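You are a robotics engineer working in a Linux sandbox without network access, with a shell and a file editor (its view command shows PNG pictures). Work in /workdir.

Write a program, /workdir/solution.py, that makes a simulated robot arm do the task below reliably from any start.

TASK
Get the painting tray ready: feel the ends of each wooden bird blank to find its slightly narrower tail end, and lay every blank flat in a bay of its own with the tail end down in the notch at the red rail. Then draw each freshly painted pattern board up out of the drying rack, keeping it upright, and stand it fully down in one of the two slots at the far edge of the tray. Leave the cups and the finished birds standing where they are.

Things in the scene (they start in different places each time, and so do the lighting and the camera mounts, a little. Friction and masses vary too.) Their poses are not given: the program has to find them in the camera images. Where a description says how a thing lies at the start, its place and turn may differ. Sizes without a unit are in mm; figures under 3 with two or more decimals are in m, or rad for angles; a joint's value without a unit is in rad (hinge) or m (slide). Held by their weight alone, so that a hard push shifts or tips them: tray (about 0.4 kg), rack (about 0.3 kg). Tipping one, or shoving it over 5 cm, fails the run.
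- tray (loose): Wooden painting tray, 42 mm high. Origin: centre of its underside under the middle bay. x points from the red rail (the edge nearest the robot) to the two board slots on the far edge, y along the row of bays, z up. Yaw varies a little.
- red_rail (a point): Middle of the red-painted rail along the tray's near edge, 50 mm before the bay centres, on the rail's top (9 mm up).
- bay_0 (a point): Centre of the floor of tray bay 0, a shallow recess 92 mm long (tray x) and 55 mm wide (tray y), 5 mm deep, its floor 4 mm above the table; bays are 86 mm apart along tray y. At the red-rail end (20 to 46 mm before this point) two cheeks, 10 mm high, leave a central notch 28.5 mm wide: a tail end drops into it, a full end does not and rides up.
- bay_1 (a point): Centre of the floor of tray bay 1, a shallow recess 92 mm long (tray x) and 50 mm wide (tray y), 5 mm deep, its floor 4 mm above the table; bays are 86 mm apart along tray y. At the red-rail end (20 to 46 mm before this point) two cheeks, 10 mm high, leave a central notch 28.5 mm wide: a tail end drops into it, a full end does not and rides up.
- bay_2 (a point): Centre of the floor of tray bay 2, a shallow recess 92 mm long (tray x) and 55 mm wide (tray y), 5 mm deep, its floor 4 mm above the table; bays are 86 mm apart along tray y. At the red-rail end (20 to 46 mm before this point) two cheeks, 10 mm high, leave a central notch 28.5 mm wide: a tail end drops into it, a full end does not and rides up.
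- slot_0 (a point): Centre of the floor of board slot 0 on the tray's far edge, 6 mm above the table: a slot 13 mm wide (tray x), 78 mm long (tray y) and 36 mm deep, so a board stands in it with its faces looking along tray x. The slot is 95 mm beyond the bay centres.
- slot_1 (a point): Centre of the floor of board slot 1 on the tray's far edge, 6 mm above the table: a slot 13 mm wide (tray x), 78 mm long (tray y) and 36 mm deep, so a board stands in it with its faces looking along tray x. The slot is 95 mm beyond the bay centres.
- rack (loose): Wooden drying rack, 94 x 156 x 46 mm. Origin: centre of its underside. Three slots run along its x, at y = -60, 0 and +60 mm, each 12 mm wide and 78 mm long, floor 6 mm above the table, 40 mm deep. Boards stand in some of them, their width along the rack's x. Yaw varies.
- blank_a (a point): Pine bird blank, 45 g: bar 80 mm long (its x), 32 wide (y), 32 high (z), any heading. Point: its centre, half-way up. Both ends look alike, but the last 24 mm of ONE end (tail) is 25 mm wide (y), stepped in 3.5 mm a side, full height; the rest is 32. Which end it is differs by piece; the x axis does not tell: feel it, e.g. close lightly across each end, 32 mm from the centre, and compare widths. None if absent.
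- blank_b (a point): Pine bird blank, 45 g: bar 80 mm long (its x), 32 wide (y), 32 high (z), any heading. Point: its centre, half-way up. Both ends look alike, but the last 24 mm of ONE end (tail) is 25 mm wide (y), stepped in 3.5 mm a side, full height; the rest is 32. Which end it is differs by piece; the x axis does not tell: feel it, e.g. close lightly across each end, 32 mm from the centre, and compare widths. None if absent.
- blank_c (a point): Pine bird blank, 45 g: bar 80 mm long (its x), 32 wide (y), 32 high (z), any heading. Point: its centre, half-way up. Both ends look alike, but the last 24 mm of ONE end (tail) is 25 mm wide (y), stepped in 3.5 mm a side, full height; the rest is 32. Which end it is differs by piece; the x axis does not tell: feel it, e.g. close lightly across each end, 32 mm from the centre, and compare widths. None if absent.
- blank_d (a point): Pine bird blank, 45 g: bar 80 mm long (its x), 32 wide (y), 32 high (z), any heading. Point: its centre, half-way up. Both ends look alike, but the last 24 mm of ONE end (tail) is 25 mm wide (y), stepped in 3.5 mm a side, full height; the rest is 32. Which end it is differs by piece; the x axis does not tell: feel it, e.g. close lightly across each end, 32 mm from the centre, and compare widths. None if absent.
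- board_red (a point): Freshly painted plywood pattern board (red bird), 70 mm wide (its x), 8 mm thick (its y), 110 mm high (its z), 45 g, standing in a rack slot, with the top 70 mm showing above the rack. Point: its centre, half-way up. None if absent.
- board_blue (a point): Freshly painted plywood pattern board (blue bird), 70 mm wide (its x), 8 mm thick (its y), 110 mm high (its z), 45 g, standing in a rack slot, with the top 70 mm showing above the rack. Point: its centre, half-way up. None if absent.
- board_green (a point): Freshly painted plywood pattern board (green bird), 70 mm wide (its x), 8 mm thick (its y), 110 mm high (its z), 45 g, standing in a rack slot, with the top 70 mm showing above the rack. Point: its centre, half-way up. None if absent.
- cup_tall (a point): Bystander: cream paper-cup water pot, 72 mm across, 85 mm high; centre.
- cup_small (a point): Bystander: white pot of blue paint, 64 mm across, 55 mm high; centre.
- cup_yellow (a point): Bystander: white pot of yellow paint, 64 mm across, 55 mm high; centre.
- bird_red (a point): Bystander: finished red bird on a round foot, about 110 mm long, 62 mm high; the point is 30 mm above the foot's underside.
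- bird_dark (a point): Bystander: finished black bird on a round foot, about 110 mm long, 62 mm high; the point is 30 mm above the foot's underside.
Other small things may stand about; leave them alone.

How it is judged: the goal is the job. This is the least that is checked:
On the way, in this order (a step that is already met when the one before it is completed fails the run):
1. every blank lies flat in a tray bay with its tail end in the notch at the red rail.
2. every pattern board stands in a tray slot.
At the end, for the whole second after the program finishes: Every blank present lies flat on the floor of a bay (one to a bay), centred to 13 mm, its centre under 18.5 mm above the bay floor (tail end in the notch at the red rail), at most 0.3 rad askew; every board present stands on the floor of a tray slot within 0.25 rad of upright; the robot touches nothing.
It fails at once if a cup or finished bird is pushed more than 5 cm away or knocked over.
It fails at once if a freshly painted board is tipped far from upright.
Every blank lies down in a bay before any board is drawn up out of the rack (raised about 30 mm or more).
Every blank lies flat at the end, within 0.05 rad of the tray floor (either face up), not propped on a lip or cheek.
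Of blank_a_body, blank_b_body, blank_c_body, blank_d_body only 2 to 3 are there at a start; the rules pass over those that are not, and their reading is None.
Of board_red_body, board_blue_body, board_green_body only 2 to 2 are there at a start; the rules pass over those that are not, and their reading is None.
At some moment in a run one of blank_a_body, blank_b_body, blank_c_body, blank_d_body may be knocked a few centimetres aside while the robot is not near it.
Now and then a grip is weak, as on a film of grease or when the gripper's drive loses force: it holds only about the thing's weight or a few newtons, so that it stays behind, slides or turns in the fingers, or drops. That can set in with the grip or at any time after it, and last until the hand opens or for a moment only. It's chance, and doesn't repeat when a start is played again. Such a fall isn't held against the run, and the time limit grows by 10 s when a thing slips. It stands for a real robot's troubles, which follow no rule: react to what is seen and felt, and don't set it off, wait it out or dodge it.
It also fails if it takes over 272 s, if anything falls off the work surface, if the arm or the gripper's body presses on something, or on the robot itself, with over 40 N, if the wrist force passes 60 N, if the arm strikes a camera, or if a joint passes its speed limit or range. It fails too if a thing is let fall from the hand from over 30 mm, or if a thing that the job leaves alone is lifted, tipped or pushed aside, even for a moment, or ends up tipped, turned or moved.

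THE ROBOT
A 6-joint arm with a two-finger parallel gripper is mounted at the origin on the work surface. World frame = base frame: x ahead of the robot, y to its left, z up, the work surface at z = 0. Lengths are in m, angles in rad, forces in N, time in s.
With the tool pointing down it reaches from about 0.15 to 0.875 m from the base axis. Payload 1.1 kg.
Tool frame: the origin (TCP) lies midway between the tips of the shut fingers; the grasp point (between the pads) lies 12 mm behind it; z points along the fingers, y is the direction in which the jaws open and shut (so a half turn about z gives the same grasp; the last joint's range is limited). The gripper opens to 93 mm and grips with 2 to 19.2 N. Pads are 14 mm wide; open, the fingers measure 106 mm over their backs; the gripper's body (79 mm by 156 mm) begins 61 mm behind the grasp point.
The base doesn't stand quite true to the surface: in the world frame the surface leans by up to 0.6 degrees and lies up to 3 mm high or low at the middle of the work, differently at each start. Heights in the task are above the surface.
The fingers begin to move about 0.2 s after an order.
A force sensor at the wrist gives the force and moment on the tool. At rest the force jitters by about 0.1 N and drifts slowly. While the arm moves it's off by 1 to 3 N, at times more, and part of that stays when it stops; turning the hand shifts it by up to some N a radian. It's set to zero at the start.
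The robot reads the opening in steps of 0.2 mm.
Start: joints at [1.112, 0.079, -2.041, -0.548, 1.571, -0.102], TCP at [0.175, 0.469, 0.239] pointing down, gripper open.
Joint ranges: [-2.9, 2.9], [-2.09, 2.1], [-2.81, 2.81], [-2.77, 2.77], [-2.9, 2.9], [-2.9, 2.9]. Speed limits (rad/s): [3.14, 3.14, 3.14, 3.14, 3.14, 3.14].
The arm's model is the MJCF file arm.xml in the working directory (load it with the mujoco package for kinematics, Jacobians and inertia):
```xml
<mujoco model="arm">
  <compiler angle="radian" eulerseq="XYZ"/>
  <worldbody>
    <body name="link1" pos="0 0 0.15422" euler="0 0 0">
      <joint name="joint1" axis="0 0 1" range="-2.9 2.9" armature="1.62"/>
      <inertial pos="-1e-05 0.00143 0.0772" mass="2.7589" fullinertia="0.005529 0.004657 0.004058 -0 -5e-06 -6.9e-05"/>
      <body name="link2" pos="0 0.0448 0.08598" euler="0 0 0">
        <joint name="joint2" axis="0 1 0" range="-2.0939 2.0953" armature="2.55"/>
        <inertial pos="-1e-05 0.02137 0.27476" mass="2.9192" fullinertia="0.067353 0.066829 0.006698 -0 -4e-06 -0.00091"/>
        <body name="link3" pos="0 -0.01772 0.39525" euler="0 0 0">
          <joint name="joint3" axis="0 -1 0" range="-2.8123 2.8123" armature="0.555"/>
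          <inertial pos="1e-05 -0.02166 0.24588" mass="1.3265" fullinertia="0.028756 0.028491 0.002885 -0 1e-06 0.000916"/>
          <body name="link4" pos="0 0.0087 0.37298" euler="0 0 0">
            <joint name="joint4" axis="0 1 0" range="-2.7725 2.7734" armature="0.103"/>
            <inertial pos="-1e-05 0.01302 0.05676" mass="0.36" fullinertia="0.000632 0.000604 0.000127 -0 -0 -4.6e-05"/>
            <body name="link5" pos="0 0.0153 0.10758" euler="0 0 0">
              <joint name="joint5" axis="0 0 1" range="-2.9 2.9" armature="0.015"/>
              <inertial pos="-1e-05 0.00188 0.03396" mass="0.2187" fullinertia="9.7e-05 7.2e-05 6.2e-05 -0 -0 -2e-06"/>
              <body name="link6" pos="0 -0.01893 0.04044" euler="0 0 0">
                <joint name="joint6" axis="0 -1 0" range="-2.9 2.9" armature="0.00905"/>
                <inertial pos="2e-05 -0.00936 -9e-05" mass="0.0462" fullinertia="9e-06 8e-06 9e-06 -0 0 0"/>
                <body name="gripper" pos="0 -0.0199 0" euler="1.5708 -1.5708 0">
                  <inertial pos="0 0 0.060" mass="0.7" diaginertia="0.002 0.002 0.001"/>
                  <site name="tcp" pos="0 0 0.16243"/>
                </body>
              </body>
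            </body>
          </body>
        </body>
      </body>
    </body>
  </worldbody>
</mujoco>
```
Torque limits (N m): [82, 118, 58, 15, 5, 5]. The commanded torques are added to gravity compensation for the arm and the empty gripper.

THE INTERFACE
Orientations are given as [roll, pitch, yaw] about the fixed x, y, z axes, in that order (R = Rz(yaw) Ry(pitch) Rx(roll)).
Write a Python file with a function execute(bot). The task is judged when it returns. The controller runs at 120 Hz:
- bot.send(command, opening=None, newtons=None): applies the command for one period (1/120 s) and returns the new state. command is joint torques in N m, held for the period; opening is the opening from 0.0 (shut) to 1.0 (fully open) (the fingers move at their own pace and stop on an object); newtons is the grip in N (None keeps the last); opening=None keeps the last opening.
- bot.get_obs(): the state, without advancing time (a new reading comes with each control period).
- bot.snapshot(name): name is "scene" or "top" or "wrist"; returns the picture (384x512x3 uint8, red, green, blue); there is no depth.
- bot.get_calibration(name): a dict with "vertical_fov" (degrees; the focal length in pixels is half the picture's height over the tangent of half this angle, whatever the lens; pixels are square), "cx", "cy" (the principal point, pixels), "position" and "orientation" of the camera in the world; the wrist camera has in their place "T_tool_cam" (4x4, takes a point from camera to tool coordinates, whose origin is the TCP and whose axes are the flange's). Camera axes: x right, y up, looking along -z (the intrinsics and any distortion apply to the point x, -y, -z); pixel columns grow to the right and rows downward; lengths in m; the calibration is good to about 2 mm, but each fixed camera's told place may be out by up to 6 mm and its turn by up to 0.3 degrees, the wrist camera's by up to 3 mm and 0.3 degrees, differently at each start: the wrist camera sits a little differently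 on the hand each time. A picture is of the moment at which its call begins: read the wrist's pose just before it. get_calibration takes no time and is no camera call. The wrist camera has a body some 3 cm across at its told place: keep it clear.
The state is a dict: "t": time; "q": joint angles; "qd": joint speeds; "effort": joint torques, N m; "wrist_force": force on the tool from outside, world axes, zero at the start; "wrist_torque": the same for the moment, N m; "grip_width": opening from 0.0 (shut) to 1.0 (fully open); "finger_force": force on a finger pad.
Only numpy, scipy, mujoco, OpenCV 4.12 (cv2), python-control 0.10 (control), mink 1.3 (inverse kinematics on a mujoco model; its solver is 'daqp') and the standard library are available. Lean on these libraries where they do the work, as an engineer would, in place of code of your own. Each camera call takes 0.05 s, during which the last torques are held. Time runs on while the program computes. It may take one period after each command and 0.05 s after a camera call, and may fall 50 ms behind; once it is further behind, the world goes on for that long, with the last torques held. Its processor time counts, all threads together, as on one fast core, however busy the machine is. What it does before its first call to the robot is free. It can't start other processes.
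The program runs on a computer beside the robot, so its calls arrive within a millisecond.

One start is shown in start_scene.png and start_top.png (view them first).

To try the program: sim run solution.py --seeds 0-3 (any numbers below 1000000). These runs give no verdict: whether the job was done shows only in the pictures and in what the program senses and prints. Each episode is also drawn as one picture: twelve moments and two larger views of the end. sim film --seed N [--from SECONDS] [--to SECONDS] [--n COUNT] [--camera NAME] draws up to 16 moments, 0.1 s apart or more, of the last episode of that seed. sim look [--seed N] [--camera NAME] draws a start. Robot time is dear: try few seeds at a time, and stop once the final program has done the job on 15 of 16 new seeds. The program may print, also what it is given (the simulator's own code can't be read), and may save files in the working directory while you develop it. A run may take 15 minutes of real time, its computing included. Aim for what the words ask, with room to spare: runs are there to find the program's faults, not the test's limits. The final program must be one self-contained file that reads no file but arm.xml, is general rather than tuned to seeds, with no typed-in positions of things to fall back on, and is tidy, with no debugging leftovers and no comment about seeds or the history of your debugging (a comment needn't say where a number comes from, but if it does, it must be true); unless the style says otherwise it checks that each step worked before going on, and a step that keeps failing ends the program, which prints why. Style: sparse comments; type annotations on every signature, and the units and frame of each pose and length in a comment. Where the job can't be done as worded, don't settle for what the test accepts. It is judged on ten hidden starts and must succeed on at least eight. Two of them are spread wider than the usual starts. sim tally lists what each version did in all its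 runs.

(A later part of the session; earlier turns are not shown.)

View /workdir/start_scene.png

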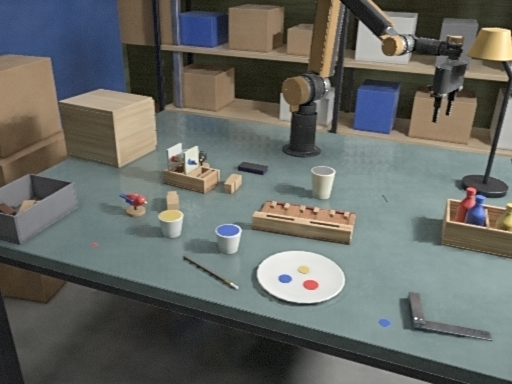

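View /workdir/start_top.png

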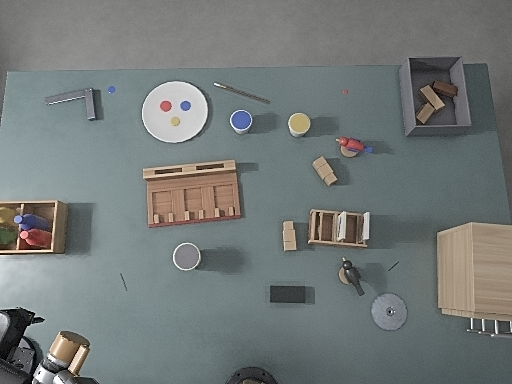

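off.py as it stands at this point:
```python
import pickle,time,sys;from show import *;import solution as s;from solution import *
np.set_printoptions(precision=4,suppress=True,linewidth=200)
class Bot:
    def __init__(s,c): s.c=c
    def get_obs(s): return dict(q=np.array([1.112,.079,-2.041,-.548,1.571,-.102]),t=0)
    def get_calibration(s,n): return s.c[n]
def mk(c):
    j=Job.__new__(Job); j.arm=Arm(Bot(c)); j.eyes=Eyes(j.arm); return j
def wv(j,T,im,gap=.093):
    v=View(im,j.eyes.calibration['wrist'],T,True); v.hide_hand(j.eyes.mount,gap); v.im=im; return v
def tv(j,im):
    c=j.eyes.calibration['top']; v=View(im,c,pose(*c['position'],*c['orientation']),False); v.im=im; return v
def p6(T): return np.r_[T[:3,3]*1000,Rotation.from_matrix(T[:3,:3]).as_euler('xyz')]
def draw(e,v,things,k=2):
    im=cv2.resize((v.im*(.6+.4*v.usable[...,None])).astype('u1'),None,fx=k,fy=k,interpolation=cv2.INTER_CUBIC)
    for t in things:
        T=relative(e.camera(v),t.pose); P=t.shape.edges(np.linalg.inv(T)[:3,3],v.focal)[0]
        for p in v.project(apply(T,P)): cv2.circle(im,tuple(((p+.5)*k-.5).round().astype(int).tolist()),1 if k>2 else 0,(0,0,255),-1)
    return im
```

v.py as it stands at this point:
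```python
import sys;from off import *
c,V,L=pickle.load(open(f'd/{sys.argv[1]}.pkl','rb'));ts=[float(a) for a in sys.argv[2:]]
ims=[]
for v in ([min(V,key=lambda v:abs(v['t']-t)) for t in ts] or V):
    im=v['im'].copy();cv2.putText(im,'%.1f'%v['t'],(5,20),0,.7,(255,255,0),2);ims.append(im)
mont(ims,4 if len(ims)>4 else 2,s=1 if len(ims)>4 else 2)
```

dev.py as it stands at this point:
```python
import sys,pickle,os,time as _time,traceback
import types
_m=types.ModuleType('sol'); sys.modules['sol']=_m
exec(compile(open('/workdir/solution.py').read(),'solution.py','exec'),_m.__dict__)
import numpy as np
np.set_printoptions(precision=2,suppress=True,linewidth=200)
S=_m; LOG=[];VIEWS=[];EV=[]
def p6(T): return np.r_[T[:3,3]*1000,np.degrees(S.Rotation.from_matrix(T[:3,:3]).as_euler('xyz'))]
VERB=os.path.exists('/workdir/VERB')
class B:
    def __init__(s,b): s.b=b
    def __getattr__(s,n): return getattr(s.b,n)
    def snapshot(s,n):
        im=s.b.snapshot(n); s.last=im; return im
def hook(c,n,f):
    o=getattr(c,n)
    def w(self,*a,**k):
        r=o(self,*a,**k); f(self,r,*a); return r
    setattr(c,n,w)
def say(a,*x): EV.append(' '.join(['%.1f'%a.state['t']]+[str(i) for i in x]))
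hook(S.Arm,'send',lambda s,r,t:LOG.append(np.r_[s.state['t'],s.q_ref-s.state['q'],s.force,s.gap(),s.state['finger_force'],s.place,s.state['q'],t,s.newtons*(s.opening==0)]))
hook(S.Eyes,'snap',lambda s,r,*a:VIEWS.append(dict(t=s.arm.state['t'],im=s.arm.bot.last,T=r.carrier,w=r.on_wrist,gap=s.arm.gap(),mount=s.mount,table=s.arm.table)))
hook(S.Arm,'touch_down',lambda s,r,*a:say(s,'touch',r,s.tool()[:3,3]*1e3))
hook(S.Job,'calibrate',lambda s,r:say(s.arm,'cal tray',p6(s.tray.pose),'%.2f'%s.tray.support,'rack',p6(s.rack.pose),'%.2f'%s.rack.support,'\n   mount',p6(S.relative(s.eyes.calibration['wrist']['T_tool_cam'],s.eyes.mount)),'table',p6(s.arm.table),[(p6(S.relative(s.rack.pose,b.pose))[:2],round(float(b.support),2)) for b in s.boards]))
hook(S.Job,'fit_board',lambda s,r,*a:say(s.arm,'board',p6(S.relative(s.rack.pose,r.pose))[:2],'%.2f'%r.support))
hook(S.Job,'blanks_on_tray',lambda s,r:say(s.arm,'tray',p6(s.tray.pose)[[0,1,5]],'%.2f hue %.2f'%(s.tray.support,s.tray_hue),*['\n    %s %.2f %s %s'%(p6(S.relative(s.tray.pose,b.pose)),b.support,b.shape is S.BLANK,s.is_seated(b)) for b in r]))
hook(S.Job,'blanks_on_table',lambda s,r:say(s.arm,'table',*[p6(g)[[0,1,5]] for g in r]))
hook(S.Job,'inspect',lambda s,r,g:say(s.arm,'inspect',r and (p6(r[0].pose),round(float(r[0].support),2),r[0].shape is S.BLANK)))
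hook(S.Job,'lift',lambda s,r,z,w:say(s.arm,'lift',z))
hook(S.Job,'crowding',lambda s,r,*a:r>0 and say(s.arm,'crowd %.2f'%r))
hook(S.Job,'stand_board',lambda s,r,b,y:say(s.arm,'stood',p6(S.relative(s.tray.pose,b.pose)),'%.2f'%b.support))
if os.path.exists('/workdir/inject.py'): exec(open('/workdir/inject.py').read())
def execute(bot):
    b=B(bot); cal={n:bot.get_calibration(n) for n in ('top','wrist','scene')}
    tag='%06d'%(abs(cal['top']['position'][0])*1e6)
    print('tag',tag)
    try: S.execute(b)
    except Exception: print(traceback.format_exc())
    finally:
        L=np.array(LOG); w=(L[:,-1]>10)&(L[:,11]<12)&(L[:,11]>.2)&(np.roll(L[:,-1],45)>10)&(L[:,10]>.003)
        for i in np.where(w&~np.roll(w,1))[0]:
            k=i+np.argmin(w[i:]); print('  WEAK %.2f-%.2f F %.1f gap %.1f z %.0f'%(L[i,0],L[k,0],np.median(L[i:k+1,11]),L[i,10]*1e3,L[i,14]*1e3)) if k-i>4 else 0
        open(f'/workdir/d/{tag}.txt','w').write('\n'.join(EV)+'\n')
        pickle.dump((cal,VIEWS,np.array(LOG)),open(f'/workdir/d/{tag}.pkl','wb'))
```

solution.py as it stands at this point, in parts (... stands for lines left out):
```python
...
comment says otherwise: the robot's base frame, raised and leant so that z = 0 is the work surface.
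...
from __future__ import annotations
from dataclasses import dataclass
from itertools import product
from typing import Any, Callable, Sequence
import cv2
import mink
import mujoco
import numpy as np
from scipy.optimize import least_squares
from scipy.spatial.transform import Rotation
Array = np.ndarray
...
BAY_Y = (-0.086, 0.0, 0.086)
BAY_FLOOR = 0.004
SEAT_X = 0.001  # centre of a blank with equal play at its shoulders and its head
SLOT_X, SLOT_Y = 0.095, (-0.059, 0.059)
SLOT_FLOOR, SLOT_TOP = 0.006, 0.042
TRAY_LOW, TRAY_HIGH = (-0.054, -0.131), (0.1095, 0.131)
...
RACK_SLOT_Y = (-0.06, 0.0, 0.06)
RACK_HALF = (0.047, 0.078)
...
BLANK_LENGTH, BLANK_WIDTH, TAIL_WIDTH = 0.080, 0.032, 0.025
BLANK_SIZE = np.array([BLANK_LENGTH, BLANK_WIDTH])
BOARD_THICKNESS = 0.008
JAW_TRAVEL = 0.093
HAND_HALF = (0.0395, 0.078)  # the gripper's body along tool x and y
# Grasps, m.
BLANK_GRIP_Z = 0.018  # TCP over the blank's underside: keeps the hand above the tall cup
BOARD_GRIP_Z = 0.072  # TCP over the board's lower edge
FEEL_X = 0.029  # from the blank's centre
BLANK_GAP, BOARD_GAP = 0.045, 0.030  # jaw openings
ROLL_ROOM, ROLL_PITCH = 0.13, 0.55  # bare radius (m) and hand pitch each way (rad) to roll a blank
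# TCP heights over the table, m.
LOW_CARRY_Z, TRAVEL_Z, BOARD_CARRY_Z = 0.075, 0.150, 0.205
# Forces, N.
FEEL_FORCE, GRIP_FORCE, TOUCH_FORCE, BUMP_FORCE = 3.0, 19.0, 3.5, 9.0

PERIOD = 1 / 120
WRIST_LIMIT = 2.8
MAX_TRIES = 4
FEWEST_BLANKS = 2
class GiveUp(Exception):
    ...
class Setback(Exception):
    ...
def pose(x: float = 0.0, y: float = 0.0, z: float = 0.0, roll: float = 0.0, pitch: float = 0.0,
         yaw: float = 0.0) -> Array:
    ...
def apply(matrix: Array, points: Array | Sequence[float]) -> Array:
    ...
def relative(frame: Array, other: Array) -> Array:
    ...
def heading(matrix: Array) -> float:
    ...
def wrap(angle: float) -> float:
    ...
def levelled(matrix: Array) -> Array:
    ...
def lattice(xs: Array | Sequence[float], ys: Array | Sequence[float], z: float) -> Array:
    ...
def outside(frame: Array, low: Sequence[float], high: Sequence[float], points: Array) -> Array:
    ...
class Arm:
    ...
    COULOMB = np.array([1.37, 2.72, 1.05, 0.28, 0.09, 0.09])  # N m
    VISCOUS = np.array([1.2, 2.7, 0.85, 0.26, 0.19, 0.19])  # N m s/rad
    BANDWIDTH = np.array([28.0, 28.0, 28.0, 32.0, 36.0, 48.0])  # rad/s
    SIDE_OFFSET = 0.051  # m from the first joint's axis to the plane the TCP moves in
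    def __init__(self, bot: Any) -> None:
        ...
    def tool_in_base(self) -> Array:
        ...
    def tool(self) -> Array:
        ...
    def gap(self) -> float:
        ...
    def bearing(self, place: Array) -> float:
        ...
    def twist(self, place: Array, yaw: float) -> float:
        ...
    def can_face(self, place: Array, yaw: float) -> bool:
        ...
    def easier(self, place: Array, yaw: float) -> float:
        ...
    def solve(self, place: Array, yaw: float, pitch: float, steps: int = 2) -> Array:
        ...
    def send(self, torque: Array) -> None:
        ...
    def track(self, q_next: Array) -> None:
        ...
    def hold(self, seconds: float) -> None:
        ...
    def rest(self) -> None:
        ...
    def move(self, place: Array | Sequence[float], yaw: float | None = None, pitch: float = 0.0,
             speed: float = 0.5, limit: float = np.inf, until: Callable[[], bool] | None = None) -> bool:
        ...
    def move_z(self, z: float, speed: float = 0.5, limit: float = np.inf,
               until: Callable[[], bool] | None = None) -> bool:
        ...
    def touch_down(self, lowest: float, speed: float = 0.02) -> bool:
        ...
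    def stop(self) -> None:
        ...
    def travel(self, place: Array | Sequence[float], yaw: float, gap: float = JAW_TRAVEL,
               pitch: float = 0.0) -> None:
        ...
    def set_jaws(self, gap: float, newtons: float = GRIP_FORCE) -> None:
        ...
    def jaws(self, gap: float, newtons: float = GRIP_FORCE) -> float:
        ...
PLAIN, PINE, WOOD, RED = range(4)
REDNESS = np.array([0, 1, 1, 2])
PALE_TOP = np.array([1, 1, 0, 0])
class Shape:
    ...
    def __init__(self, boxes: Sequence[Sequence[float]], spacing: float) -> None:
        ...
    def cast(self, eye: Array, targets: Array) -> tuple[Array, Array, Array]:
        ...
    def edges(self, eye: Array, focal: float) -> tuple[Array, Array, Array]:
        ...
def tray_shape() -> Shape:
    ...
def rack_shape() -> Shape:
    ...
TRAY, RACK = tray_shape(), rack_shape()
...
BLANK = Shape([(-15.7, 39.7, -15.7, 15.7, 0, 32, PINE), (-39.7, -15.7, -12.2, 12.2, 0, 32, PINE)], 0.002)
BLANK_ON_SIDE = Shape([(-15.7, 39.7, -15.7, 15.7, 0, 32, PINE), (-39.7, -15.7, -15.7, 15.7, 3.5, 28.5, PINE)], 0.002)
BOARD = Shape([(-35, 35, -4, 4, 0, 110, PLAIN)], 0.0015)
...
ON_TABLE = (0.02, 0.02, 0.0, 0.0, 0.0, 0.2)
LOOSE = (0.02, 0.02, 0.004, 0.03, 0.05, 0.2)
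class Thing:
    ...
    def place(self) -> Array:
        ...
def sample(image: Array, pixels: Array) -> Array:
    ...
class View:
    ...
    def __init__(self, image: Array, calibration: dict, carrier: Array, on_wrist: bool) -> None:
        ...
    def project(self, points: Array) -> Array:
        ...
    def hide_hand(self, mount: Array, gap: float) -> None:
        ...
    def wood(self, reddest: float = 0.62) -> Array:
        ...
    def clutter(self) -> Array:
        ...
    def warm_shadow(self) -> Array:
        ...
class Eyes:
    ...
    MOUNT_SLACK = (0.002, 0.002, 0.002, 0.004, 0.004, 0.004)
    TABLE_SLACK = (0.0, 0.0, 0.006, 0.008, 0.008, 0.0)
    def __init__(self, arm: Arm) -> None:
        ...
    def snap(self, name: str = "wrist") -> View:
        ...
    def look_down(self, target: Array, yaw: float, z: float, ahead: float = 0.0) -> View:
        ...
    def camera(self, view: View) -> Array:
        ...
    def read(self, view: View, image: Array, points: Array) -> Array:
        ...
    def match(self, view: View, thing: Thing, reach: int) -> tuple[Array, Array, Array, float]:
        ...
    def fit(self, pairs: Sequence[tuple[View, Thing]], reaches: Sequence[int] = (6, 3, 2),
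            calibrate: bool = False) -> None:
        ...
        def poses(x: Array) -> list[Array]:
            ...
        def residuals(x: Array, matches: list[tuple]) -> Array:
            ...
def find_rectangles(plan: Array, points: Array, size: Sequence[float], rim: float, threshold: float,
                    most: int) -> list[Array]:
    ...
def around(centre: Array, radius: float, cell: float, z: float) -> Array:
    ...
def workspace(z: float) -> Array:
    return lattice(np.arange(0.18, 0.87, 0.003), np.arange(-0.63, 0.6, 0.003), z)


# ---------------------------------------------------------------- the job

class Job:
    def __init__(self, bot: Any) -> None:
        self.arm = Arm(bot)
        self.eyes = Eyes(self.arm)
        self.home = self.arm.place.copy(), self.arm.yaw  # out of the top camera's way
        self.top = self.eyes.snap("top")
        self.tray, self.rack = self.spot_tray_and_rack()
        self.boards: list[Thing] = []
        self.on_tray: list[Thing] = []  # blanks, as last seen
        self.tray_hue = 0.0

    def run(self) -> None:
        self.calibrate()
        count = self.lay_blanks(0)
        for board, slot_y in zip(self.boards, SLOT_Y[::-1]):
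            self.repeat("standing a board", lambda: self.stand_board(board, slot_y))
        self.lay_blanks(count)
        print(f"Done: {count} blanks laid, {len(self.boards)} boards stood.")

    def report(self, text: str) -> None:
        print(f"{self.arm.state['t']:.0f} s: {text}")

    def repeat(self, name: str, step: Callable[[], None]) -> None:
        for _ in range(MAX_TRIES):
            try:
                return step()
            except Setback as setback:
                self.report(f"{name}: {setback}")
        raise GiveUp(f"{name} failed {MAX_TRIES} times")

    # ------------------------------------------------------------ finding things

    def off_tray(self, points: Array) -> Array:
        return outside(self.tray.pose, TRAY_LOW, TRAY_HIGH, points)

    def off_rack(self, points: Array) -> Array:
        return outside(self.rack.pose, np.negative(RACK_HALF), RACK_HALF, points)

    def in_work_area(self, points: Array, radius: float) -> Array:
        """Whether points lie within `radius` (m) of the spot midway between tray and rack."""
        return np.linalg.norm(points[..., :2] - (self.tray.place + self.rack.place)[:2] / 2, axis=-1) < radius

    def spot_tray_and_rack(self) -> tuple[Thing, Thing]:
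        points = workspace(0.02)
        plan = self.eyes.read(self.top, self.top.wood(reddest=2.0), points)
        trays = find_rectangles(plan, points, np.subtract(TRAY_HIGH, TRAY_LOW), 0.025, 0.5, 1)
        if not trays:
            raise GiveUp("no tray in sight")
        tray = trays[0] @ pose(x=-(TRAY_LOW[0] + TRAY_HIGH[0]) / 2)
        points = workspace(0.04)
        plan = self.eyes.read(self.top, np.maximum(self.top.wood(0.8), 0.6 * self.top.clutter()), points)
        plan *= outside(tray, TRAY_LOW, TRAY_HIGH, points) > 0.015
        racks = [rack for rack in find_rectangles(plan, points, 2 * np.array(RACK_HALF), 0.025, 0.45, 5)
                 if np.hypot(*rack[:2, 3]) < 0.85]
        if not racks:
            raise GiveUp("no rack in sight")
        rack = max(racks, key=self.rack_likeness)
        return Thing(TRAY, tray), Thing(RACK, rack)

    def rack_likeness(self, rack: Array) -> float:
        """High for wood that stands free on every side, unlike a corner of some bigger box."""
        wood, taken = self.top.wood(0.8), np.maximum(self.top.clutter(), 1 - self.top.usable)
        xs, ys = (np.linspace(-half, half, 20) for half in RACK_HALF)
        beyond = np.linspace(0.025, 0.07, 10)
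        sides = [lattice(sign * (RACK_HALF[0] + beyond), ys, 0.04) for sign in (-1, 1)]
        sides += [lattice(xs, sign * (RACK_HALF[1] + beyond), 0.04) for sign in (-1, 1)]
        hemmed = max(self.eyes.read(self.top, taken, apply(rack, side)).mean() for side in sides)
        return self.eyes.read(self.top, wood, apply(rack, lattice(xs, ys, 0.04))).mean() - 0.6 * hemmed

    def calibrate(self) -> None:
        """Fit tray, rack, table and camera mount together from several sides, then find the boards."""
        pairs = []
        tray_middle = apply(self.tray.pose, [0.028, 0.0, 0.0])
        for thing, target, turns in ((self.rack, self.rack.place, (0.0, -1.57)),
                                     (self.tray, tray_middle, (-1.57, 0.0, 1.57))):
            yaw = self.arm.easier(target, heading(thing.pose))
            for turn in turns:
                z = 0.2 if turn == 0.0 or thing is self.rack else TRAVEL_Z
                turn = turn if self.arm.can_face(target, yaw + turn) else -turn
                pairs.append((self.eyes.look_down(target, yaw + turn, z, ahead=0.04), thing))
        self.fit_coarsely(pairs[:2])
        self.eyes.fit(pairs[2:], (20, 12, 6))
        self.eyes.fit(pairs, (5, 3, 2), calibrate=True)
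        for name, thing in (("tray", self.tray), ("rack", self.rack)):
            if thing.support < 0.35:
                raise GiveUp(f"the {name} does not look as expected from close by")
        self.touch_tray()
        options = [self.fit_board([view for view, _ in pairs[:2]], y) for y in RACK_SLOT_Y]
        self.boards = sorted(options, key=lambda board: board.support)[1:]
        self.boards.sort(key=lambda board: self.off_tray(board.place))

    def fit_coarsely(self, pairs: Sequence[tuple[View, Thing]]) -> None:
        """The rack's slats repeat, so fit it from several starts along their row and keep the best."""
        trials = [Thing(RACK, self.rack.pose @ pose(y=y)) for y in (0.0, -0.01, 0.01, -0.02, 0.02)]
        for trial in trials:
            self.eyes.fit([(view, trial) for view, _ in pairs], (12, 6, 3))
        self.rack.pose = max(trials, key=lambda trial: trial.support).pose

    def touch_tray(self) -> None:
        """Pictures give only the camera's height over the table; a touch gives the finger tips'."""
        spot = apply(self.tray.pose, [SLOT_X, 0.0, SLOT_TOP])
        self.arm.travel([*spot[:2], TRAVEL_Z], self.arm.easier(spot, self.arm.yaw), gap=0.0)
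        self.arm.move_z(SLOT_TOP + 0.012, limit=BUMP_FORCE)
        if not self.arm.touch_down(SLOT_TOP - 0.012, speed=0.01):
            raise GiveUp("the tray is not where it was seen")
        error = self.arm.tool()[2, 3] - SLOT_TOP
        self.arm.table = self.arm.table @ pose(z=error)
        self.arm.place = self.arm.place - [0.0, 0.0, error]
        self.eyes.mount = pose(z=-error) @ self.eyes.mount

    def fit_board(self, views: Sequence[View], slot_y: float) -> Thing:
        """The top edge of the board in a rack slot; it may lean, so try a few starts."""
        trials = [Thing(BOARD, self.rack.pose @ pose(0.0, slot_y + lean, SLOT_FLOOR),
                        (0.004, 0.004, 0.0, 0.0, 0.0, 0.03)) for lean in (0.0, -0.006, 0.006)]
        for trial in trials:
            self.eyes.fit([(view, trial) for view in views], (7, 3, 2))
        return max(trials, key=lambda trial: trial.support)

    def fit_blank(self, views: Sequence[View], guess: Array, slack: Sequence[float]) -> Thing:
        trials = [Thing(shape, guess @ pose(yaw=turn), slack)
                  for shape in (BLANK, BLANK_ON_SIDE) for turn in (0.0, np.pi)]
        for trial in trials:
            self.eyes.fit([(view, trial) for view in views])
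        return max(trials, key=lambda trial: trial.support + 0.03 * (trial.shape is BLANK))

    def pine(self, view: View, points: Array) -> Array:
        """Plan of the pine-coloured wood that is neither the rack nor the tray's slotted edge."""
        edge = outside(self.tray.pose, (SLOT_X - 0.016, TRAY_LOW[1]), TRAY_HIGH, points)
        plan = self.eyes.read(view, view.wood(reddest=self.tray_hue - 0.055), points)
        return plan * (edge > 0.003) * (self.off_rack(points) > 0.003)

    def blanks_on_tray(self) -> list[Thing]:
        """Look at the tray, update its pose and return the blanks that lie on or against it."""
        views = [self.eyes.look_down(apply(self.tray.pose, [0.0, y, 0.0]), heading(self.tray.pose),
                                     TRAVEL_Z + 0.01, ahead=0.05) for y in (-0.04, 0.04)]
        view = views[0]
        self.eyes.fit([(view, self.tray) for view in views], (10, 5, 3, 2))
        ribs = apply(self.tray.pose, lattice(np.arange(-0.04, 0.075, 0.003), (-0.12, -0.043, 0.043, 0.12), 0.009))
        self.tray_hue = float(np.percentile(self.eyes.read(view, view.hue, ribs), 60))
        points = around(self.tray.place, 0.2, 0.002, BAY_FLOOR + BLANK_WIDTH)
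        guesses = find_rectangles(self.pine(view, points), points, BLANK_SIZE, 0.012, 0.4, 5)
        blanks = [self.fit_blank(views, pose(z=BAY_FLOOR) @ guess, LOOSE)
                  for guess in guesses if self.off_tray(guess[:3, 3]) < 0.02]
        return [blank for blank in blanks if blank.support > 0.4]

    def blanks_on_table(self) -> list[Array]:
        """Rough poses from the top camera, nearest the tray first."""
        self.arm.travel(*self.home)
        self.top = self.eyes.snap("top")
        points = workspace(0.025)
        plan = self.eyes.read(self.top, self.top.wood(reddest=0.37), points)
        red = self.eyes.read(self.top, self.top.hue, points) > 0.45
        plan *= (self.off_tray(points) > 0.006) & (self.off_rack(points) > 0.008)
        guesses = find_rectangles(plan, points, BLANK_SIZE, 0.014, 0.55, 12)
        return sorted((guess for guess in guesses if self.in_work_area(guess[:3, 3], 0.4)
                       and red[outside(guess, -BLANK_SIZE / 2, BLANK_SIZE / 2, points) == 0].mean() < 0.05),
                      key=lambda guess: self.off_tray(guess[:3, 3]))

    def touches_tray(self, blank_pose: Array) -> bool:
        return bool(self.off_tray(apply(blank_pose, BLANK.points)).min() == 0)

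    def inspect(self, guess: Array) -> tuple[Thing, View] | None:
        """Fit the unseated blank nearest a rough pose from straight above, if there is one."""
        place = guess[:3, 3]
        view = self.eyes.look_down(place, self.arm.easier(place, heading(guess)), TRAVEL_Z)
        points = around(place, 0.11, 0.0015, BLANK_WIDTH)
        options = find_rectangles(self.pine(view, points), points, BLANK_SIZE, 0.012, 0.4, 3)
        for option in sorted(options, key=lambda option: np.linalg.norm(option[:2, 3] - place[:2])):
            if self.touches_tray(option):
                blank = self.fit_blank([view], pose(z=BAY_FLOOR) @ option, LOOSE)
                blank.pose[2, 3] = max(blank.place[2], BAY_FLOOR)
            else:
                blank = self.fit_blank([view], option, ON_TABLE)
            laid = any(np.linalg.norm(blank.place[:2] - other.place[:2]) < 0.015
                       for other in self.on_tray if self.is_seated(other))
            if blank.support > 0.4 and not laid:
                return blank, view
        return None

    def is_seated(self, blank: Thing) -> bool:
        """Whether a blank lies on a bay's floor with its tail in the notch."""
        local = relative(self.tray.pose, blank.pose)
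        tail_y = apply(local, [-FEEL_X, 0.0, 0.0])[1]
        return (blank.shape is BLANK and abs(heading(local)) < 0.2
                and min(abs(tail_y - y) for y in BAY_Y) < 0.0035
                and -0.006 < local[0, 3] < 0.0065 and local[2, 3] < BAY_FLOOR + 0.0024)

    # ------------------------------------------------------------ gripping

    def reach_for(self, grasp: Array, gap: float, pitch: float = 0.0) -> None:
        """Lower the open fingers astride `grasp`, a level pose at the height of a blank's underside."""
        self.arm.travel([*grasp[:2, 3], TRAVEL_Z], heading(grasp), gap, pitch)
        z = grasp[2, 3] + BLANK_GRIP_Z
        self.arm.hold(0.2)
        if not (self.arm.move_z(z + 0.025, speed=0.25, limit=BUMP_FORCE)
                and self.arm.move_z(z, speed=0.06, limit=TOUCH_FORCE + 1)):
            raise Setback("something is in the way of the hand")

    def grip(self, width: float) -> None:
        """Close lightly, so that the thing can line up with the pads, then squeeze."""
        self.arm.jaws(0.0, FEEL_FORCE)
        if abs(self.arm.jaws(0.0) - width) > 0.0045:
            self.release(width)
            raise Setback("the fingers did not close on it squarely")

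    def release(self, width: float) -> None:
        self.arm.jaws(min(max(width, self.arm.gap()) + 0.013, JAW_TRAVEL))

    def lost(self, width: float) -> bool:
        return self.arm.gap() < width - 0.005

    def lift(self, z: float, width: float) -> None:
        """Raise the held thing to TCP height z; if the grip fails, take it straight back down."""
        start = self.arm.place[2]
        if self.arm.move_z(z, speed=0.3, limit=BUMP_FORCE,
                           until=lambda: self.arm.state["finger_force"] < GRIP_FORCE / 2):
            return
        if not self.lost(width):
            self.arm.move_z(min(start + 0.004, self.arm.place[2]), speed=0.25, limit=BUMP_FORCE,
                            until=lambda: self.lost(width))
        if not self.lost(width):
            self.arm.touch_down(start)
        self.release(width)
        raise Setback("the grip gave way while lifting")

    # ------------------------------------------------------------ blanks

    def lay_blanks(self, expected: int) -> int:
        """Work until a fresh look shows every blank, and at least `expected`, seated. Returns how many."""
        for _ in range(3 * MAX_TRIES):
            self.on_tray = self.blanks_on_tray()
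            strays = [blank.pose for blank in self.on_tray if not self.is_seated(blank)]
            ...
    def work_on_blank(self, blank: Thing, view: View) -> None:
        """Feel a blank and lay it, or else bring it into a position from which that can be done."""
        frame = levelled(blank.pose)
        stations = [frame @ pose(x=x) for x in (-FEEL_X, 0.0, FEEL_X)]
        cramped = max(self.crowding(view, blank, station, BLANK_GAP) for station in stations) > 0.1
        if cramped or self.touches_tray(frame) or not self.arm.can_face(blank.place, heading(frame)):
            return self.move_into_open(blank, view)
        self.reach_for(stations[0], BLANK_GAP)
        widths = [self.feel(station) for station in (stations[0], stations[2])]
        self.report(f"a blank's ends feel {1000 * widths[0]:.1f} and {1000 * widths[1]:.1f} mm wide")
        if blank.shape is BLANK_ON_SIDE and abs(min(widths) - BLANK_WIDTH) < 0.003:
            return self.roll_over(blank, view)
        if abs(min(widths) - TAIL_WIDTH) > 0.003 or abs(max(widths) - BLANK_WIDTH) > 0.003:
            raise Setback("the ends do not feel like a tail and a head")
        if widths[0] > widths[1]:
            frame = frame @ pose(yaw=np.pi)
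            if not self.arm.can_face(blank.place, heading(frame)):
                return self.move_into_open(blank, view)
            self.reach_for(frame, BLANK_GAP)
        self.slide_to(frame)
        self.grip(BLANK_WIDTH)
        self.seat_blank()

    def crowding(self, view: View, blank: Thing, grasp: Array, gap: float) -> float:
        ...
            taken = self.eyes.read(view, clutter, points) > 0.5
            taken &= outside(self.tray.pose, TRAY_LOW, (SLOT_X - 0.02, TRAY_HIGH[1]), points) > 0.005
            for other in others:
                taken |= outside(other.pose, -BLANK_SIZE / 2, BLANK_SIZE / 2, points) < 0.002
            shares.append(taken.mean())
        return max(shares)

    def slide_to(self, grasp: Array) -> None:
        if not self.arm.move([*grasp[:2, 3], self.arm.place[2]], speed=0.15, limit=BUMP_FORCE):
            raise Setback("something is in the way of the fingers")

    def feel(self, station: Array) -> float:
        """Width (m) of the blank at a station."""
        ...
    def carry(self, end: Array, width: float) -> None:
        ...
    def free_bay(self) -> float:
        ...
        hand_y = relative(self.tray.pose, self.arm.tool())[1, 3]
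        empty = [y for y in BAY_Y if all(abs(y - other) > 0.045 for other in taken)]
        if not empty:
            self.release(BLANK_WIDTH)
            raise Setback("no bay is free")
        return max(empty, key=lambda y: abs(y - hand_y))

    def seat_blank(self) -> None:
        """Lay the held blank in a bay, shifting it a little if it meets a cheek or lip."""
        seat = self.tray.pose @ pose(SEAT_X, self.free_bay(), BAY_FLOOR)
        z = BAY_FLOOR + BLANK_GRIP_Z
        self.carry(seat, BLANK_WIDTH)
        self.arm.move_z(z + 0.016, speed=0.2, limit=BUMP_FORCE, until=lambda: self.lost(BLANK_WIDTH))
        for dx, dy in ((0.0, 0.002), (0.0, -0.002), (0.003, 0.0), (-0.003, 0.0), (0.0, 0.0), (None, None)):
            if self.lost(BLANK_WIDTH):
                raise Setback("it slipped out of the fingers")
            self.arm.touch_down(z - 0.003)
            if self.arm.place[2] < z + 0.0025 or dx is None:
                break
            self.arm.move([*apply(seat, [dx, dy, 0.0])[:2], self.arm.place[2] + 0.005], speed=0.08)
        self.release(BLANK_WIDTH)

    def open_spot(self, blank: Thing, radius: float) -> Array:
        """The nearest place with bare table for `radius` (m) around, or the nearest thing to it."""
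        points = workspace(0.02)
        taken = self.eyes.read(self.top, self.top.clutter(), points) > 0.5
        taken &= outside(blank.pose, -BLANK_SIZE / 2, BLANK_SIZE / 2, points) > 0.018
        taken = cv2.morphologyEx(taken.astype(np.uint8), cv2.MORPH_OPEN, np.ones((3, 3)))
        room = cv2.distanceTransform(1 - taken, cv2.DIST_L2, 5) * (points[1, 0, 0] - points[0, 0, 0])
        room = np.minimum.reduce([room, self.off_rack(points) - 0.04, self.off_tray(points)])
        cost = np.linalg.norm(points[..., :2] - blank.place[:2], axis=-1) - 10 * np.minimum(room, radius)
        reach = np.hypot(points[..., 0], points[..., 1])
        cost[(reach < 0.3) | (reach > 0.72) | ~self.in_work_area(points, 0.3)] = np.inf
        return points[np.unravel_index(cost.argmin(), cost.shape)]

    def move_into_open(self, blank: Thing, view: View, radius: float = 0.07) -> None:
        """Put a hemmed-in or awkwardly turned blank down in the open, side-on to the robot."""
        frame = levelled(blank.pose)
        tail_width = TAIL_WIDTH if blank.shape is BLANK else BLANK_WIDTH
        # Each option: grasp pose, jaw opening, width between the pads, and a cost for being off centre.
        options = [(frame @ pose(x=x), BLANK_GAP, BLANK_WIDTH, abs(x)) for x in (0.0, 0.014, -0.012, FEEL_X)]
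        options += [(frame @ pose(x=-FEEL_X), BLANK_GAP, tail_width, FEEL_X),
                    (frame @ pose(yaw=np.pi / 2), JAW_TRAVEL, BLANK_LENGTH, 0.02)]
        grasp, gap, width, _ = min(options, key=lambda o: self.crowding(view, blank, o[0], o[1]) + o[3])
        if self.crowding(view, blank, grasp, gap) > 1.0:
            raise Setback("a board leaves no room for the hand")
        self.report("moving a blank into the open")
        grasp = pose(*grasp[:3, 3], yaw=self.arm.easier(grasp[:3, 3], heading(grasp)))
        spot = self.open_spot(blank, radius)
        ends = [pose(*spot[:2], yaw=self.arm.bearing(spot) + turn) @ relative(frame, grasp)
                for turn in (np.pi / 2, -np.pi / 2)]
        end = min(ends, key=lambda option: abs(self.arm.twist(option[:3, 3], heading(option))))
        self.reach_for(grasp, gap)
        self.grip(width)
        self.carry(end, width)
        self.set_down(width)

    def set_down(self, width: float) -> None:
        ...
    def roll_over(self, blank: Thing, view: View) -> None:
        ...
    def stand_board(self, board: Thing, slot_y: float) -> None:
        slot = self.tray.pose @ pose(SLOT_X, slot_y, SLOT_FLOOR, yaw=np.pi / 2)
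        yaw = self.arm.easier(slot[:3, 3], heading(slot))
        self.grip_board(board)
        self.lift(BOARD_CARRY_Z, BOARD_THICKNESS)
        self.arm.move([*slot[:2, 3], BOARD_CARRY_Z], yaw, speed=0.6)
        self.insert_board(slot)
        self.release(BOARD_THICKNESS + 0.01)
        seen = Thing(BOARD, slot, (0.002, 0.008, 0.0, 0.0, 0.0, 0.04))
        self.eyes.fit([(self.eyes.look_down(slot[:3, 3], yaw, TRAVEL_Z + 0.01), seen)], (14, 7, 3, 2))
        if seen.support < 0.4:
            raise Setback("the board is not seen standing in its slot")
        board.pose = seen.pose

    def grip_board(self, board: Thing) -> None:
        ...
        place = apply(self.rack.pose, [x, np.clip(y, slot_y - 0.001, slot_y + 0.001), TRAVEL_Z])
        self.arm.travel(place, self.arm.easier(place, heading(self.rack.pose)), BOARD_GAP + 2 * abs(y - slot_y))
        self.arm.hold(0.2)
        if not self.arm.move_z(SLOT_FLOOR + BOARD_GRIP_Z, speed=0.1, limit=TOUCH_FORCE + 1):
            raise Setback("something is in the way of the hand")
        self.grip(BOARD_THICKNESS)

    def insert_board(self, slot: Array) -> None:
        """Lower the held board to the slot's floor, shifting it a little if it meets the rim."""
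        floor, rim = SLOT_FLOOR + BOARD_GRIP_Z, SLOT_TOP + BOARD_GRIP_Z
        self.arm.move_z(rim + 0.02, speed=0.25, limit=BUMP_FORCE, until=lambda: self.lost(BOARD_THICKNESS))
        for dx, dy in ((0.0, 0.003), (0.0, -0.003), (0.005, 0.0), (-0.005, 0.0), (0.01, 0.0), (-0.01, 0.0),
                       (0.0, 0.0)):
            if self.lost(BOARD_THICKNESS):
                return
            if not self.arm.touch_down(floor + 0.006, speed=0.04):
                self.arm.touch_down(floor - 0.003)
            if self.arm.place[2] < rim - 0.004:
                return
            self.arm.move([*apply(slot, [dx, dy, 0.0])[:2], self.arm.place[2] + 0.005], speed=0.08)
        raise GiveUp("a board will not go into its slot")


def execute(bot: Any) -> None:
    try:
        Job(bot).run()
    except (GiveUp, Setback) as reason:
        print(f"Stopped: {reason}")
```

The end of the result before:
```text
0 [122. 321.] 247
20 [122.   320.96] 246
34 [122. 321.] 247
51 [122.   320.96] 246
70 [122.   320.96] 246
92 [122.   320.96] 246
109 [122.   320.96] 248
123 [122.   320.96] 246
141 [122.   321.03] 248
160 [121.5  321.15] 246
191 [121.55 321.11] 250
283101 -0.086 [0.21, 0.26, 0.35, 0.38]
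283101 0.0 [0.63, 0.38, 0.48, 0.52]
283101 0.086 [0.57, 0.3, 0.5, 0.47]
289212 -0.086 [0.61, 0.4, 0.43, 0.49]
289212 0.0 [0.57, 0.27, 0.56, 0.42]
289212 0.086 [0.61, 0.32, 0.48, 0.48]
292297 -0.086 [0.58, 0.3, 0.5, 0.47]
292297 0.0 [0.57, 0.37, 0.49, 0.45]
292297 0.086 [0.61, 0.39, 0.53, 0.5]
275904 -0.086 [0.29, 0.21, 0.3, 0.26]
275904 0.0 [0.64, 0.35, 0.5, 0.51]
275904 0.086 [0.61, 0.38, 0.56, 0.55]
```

```bash
cd /workdir; python - <<'E'
s=open('solution.py').read()
def rep(a,b):
    global s
    assert a in s,a
    s=s.replace(a,b)
def between(a,b,new):
    global s
    i=s.index(a); k=s.index(b,i); s=s[:i]+new+s[k:]
rep("""        return max(trials, key=lambda trial: trial.support + 0.03 * (trial.shape is BLANK))
""","""        # In a bay the cheeks make a tail look wider, so a seated pose is given the benefit of the doubt.
        return max(trials, key=lambda trial: trial.support + 0.03 * (trial.shape is BLANK)
                   + 0.1 * self.looks_seated(trial))
""")
rep('''    def is_seated(self, blank: Thing) -> bool:
        """Whether a blank lies on a bay's floor with its tail in the notch."""
''','''    def is_seated(self, blank: Thing) -> bool:
        """Whether a blank looks seated, or is still where one was felt to reach a bay's floor."""
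        local = relative(self.tray.pose, blank.pose)
        return self.looks_seated(blank) or (abs(np.sin(heading(local))) < 0.06 and any(
            np.hypot(local[0, 3] - SEAT_X, local[1, 3] - y) < 0.003 for y in self.felt_bays))

    def looks_seated(self, blank: Thing) -> bool:
        """Whether a blank's pose puts it on a bay's floor with its tail in the notch."""
''')
rep("""        self.tray_hue = 0.0
""","""        self.felt_bays: set[float] = set()  # tray y of the bays whose floor a blank was felt to reach
        self.tray_hue = 0.0
""")
between("    def seat_blank(","    def open_spot",'''    def seat_blank(self) -> None:
        """Lay the held blank in a bay, shifting it a little if it meets a cheek or lip."""
        bay_y, z = self.free_bay(), BAY_FLOOR + BLANK_GRIP_Z
        seat = self.tray.pose @ pose(SEAT_X, bay_y, BAY_FLOOR)
        self.felt_bays.discard(bay_y)
        self.carry(seat, BLANK_WIDTH)
        self.arm.move_z(z + 0.016, speed=0.2, limit=BUMP_FORCE, until=lambda: self.lost(BLANK_WIDTH))
        if self.lower_into(seat, BLANK_SHIFTS, z, z + 0.0025, BLANK_WIDTH):
            self.felt_bays.add(bay_y)
        self.release(BLANK_WIDTH)

''')
between("    def insert_board(","def execute(","\n")
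rep("""        self.insert_board(slot)
""","""        floor, rim = SLOT_FLOOR + BOARD_GRIP_Z, SLOT_TOP + BOARD_GRIP_Z
        self.arm.move_z(rim + 0.02, speed=0.25, limit=BUMP_FORCE, until=lambda: self.lost(BOARD_THICKNESS))
        self.lower_into(slot, BOARD_SHIFTS, floor, rim - 0.004, BOARD_THICKNESS)
        if self.arm.place[2] > rim - 0.004 and not self.lost(BOARD_THICKNESS):
            raise GiveUp("a board will not go into its slot")
""")
rep("""    # ------------------------------------------------------------ blanks
""",'''    def lower_into(self, target: Array, shifts: Sequence[Sequence[float]], floor: float, enough: float,
                   width: float) -> bool:
        """Lower the held thing at `target`, trying `shifts` until the TCP gets below z = `enough`.

        `floor` is the TCP height expected when it is fully down. True if it was felt to land.
        """
        for shift in (None, *shifts):
            if self.lost(width):
                break
            if shift is not None:
                self.arm.move([*apply(target, [*shift, 0.0])[:2], self.arm.place[2] + 0.005], speed=0.08)
            landed = self.arm.touch_down(floor + 0.006, speed=0.04) if self.arm.place[2] > floor + 0.02 else False
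            landed = landed or self.arm.touch_down(floor - 0.003)
            if self.arm.place[2] < enough:
                return landed and not self.lost(width)
        return False

    # ------------------------------------------------------------ blanks
''')
rep("# TCP heights over","""# Shifts (x, y in the frame of the thing as it should end up) to try when it catches on an edge, m.
BLANK_SHIFTS = ((0.0, 0.002), (0.0, -0.002), (0.003, 0.0), (-0.003, 0.0), (0.0, 0.0))
BOARD_SHIFTS = ((0.0, 0.003), (0.0, -0.003), (0.005, 0.0), (-0.005, 0.0), (0.01, 0.0), (-0.01, 0.0))
# TCP heights over""")
rep("""        cramped = max(self.crowding(view, blank, station, BLANK_GAP) for station in stations) > 0.1
""","""        cramped = (max(self.crowding(view, blank, station, BLANK_GAP) for station in stations) > 0.1
                   or self.back_off(view, blank).any())
""")
rep("""    def slide_to(""",'''    def back_off(self, view: View, blank: Thing) -> Array:
        """Level shift (m) that takes a blank on the table away from anything right beside it."""
        points = around(blank.place, 0.06, 0.002, BLANK_WIDTH)
        distance = outside(blank.pose, -BLANK_SIZE / 2, BLANK_SIZE / 2, points)
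        taken = self.eyes.read(view, view.clutter() * ~view.warm_shadow(), points) > 0.5
        near = apply(np.linalg.inv(blank.pose), points[taken & (distance > 0.006) & (distance < 0.012)])
        if len(near) < 8 or self.touches_tray(blank.pose):
            return np.zeros(3)
        outward = near[:, :2] - np.clip(near[:, :2], -BLANK_SIZE / 2, BLANK_SIZE / 2)
        return -1.2 * blank.pose[:3, :2] @ outward.mean(axis=0)

    def slide_to(''')
rep("""        self.grip(width)
        self.carry(end, width)""","""        self.grip(width)
        if away.any():  # a cup's wall or a bird's tail may overhang it
            self.arm.move(self.arm.place + away + [0.0, 0.0, 0.001], speed=0.05, limit=BUMP_FORCE)
        self.carry(end, width)""")
rep("        spot = self.open_spot(blank, radius)\n","        spot, away = self.open_spot(blank, radius), self.back_off(view, blank)\n")
open('solution.py','w').write(s)
d=open('dev.py').read()
d=d.replace("hook(S.Job,'crowding'","hook(S.Job,'back_off',lambda s,r,*a:r.any() and say(s.arm,'back',r*1e3))\nhook(S.Job,'crowding'")
open('dev.py','w').write(d)
E
cat > t6.py <<'E'
from off import *
import glob,re
for f in sorted(glob.glob('d/[0-9]*.txt')):
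    c,V,L=pickle.load(open(f[:-3]+'pkl','rb'));j=mk(c);j.tray=Thing(TRAY,pose(5,5))
    for l in open(f):
        m=re.match(r'([\d.]+) inspect \(array\(\[(.*?)\]',l)
        if not m: continue
        t=float(m[1]);p=eval(m[2]);v=min(V,key=lambda v:abs(v['t']-t));j.eyes.mount=v['mount'];j.arm.table=v['table']
        print(f[2:8],t,j.back_off(wv(j,v['T'],v['im']),Thing(BLANK,pose(p[0]/1e3,p[1]/1e3,yaw=np.radians(p[5])))).round(4)*1e3,end=' | ')
E
python t6.py; python v.py 283101 144.5 125.4
```

View /workdir/m.png

```text
275904 21.8 [0. 0. 0.] | 275904 39.8 [-8.5 -0.8  0. ] | 275904 54.1 [0. 0. 0.] | 278297 21.3 [0. 0. 0.] | 278297 42.5 [0. 0. 0.] | 283101 22.4 [0. 0. 0.] | 283101 37.1 [0. 0. 0.] | 283101 53.8 [0. 0. 0.] | 283101 72.7 [0. 0. 0.] | 283101 95.0 [0. 0. 0.] | 283101 111.0 [-1.3  0.1  0. ] | 283101 125.4 [0. 0. 0.] | 283101 144.5 [-10.4   3.    0. ] | 283403 22.0 [0. 0. 0.] | 283403 40.0 [0. 0. 0.] | 283403 53.7 [0. 0. 0.] | 283403 75.5 [0. 0. 0.] | 289212 20.3 [0. 0. 0.] | 289212 40.2 [0. 0. 0.] | 289212 54.2 [0. 0. 0.] | 289212 73.9 [0. 0. 0.] | 289212 89.4 [0. 0. 0.] | 292297 20.4 [0. 0. 0.] | 292297 38.9 [0. 0. 0.] | 292297 59.9 [0. 0. 0.] |
```

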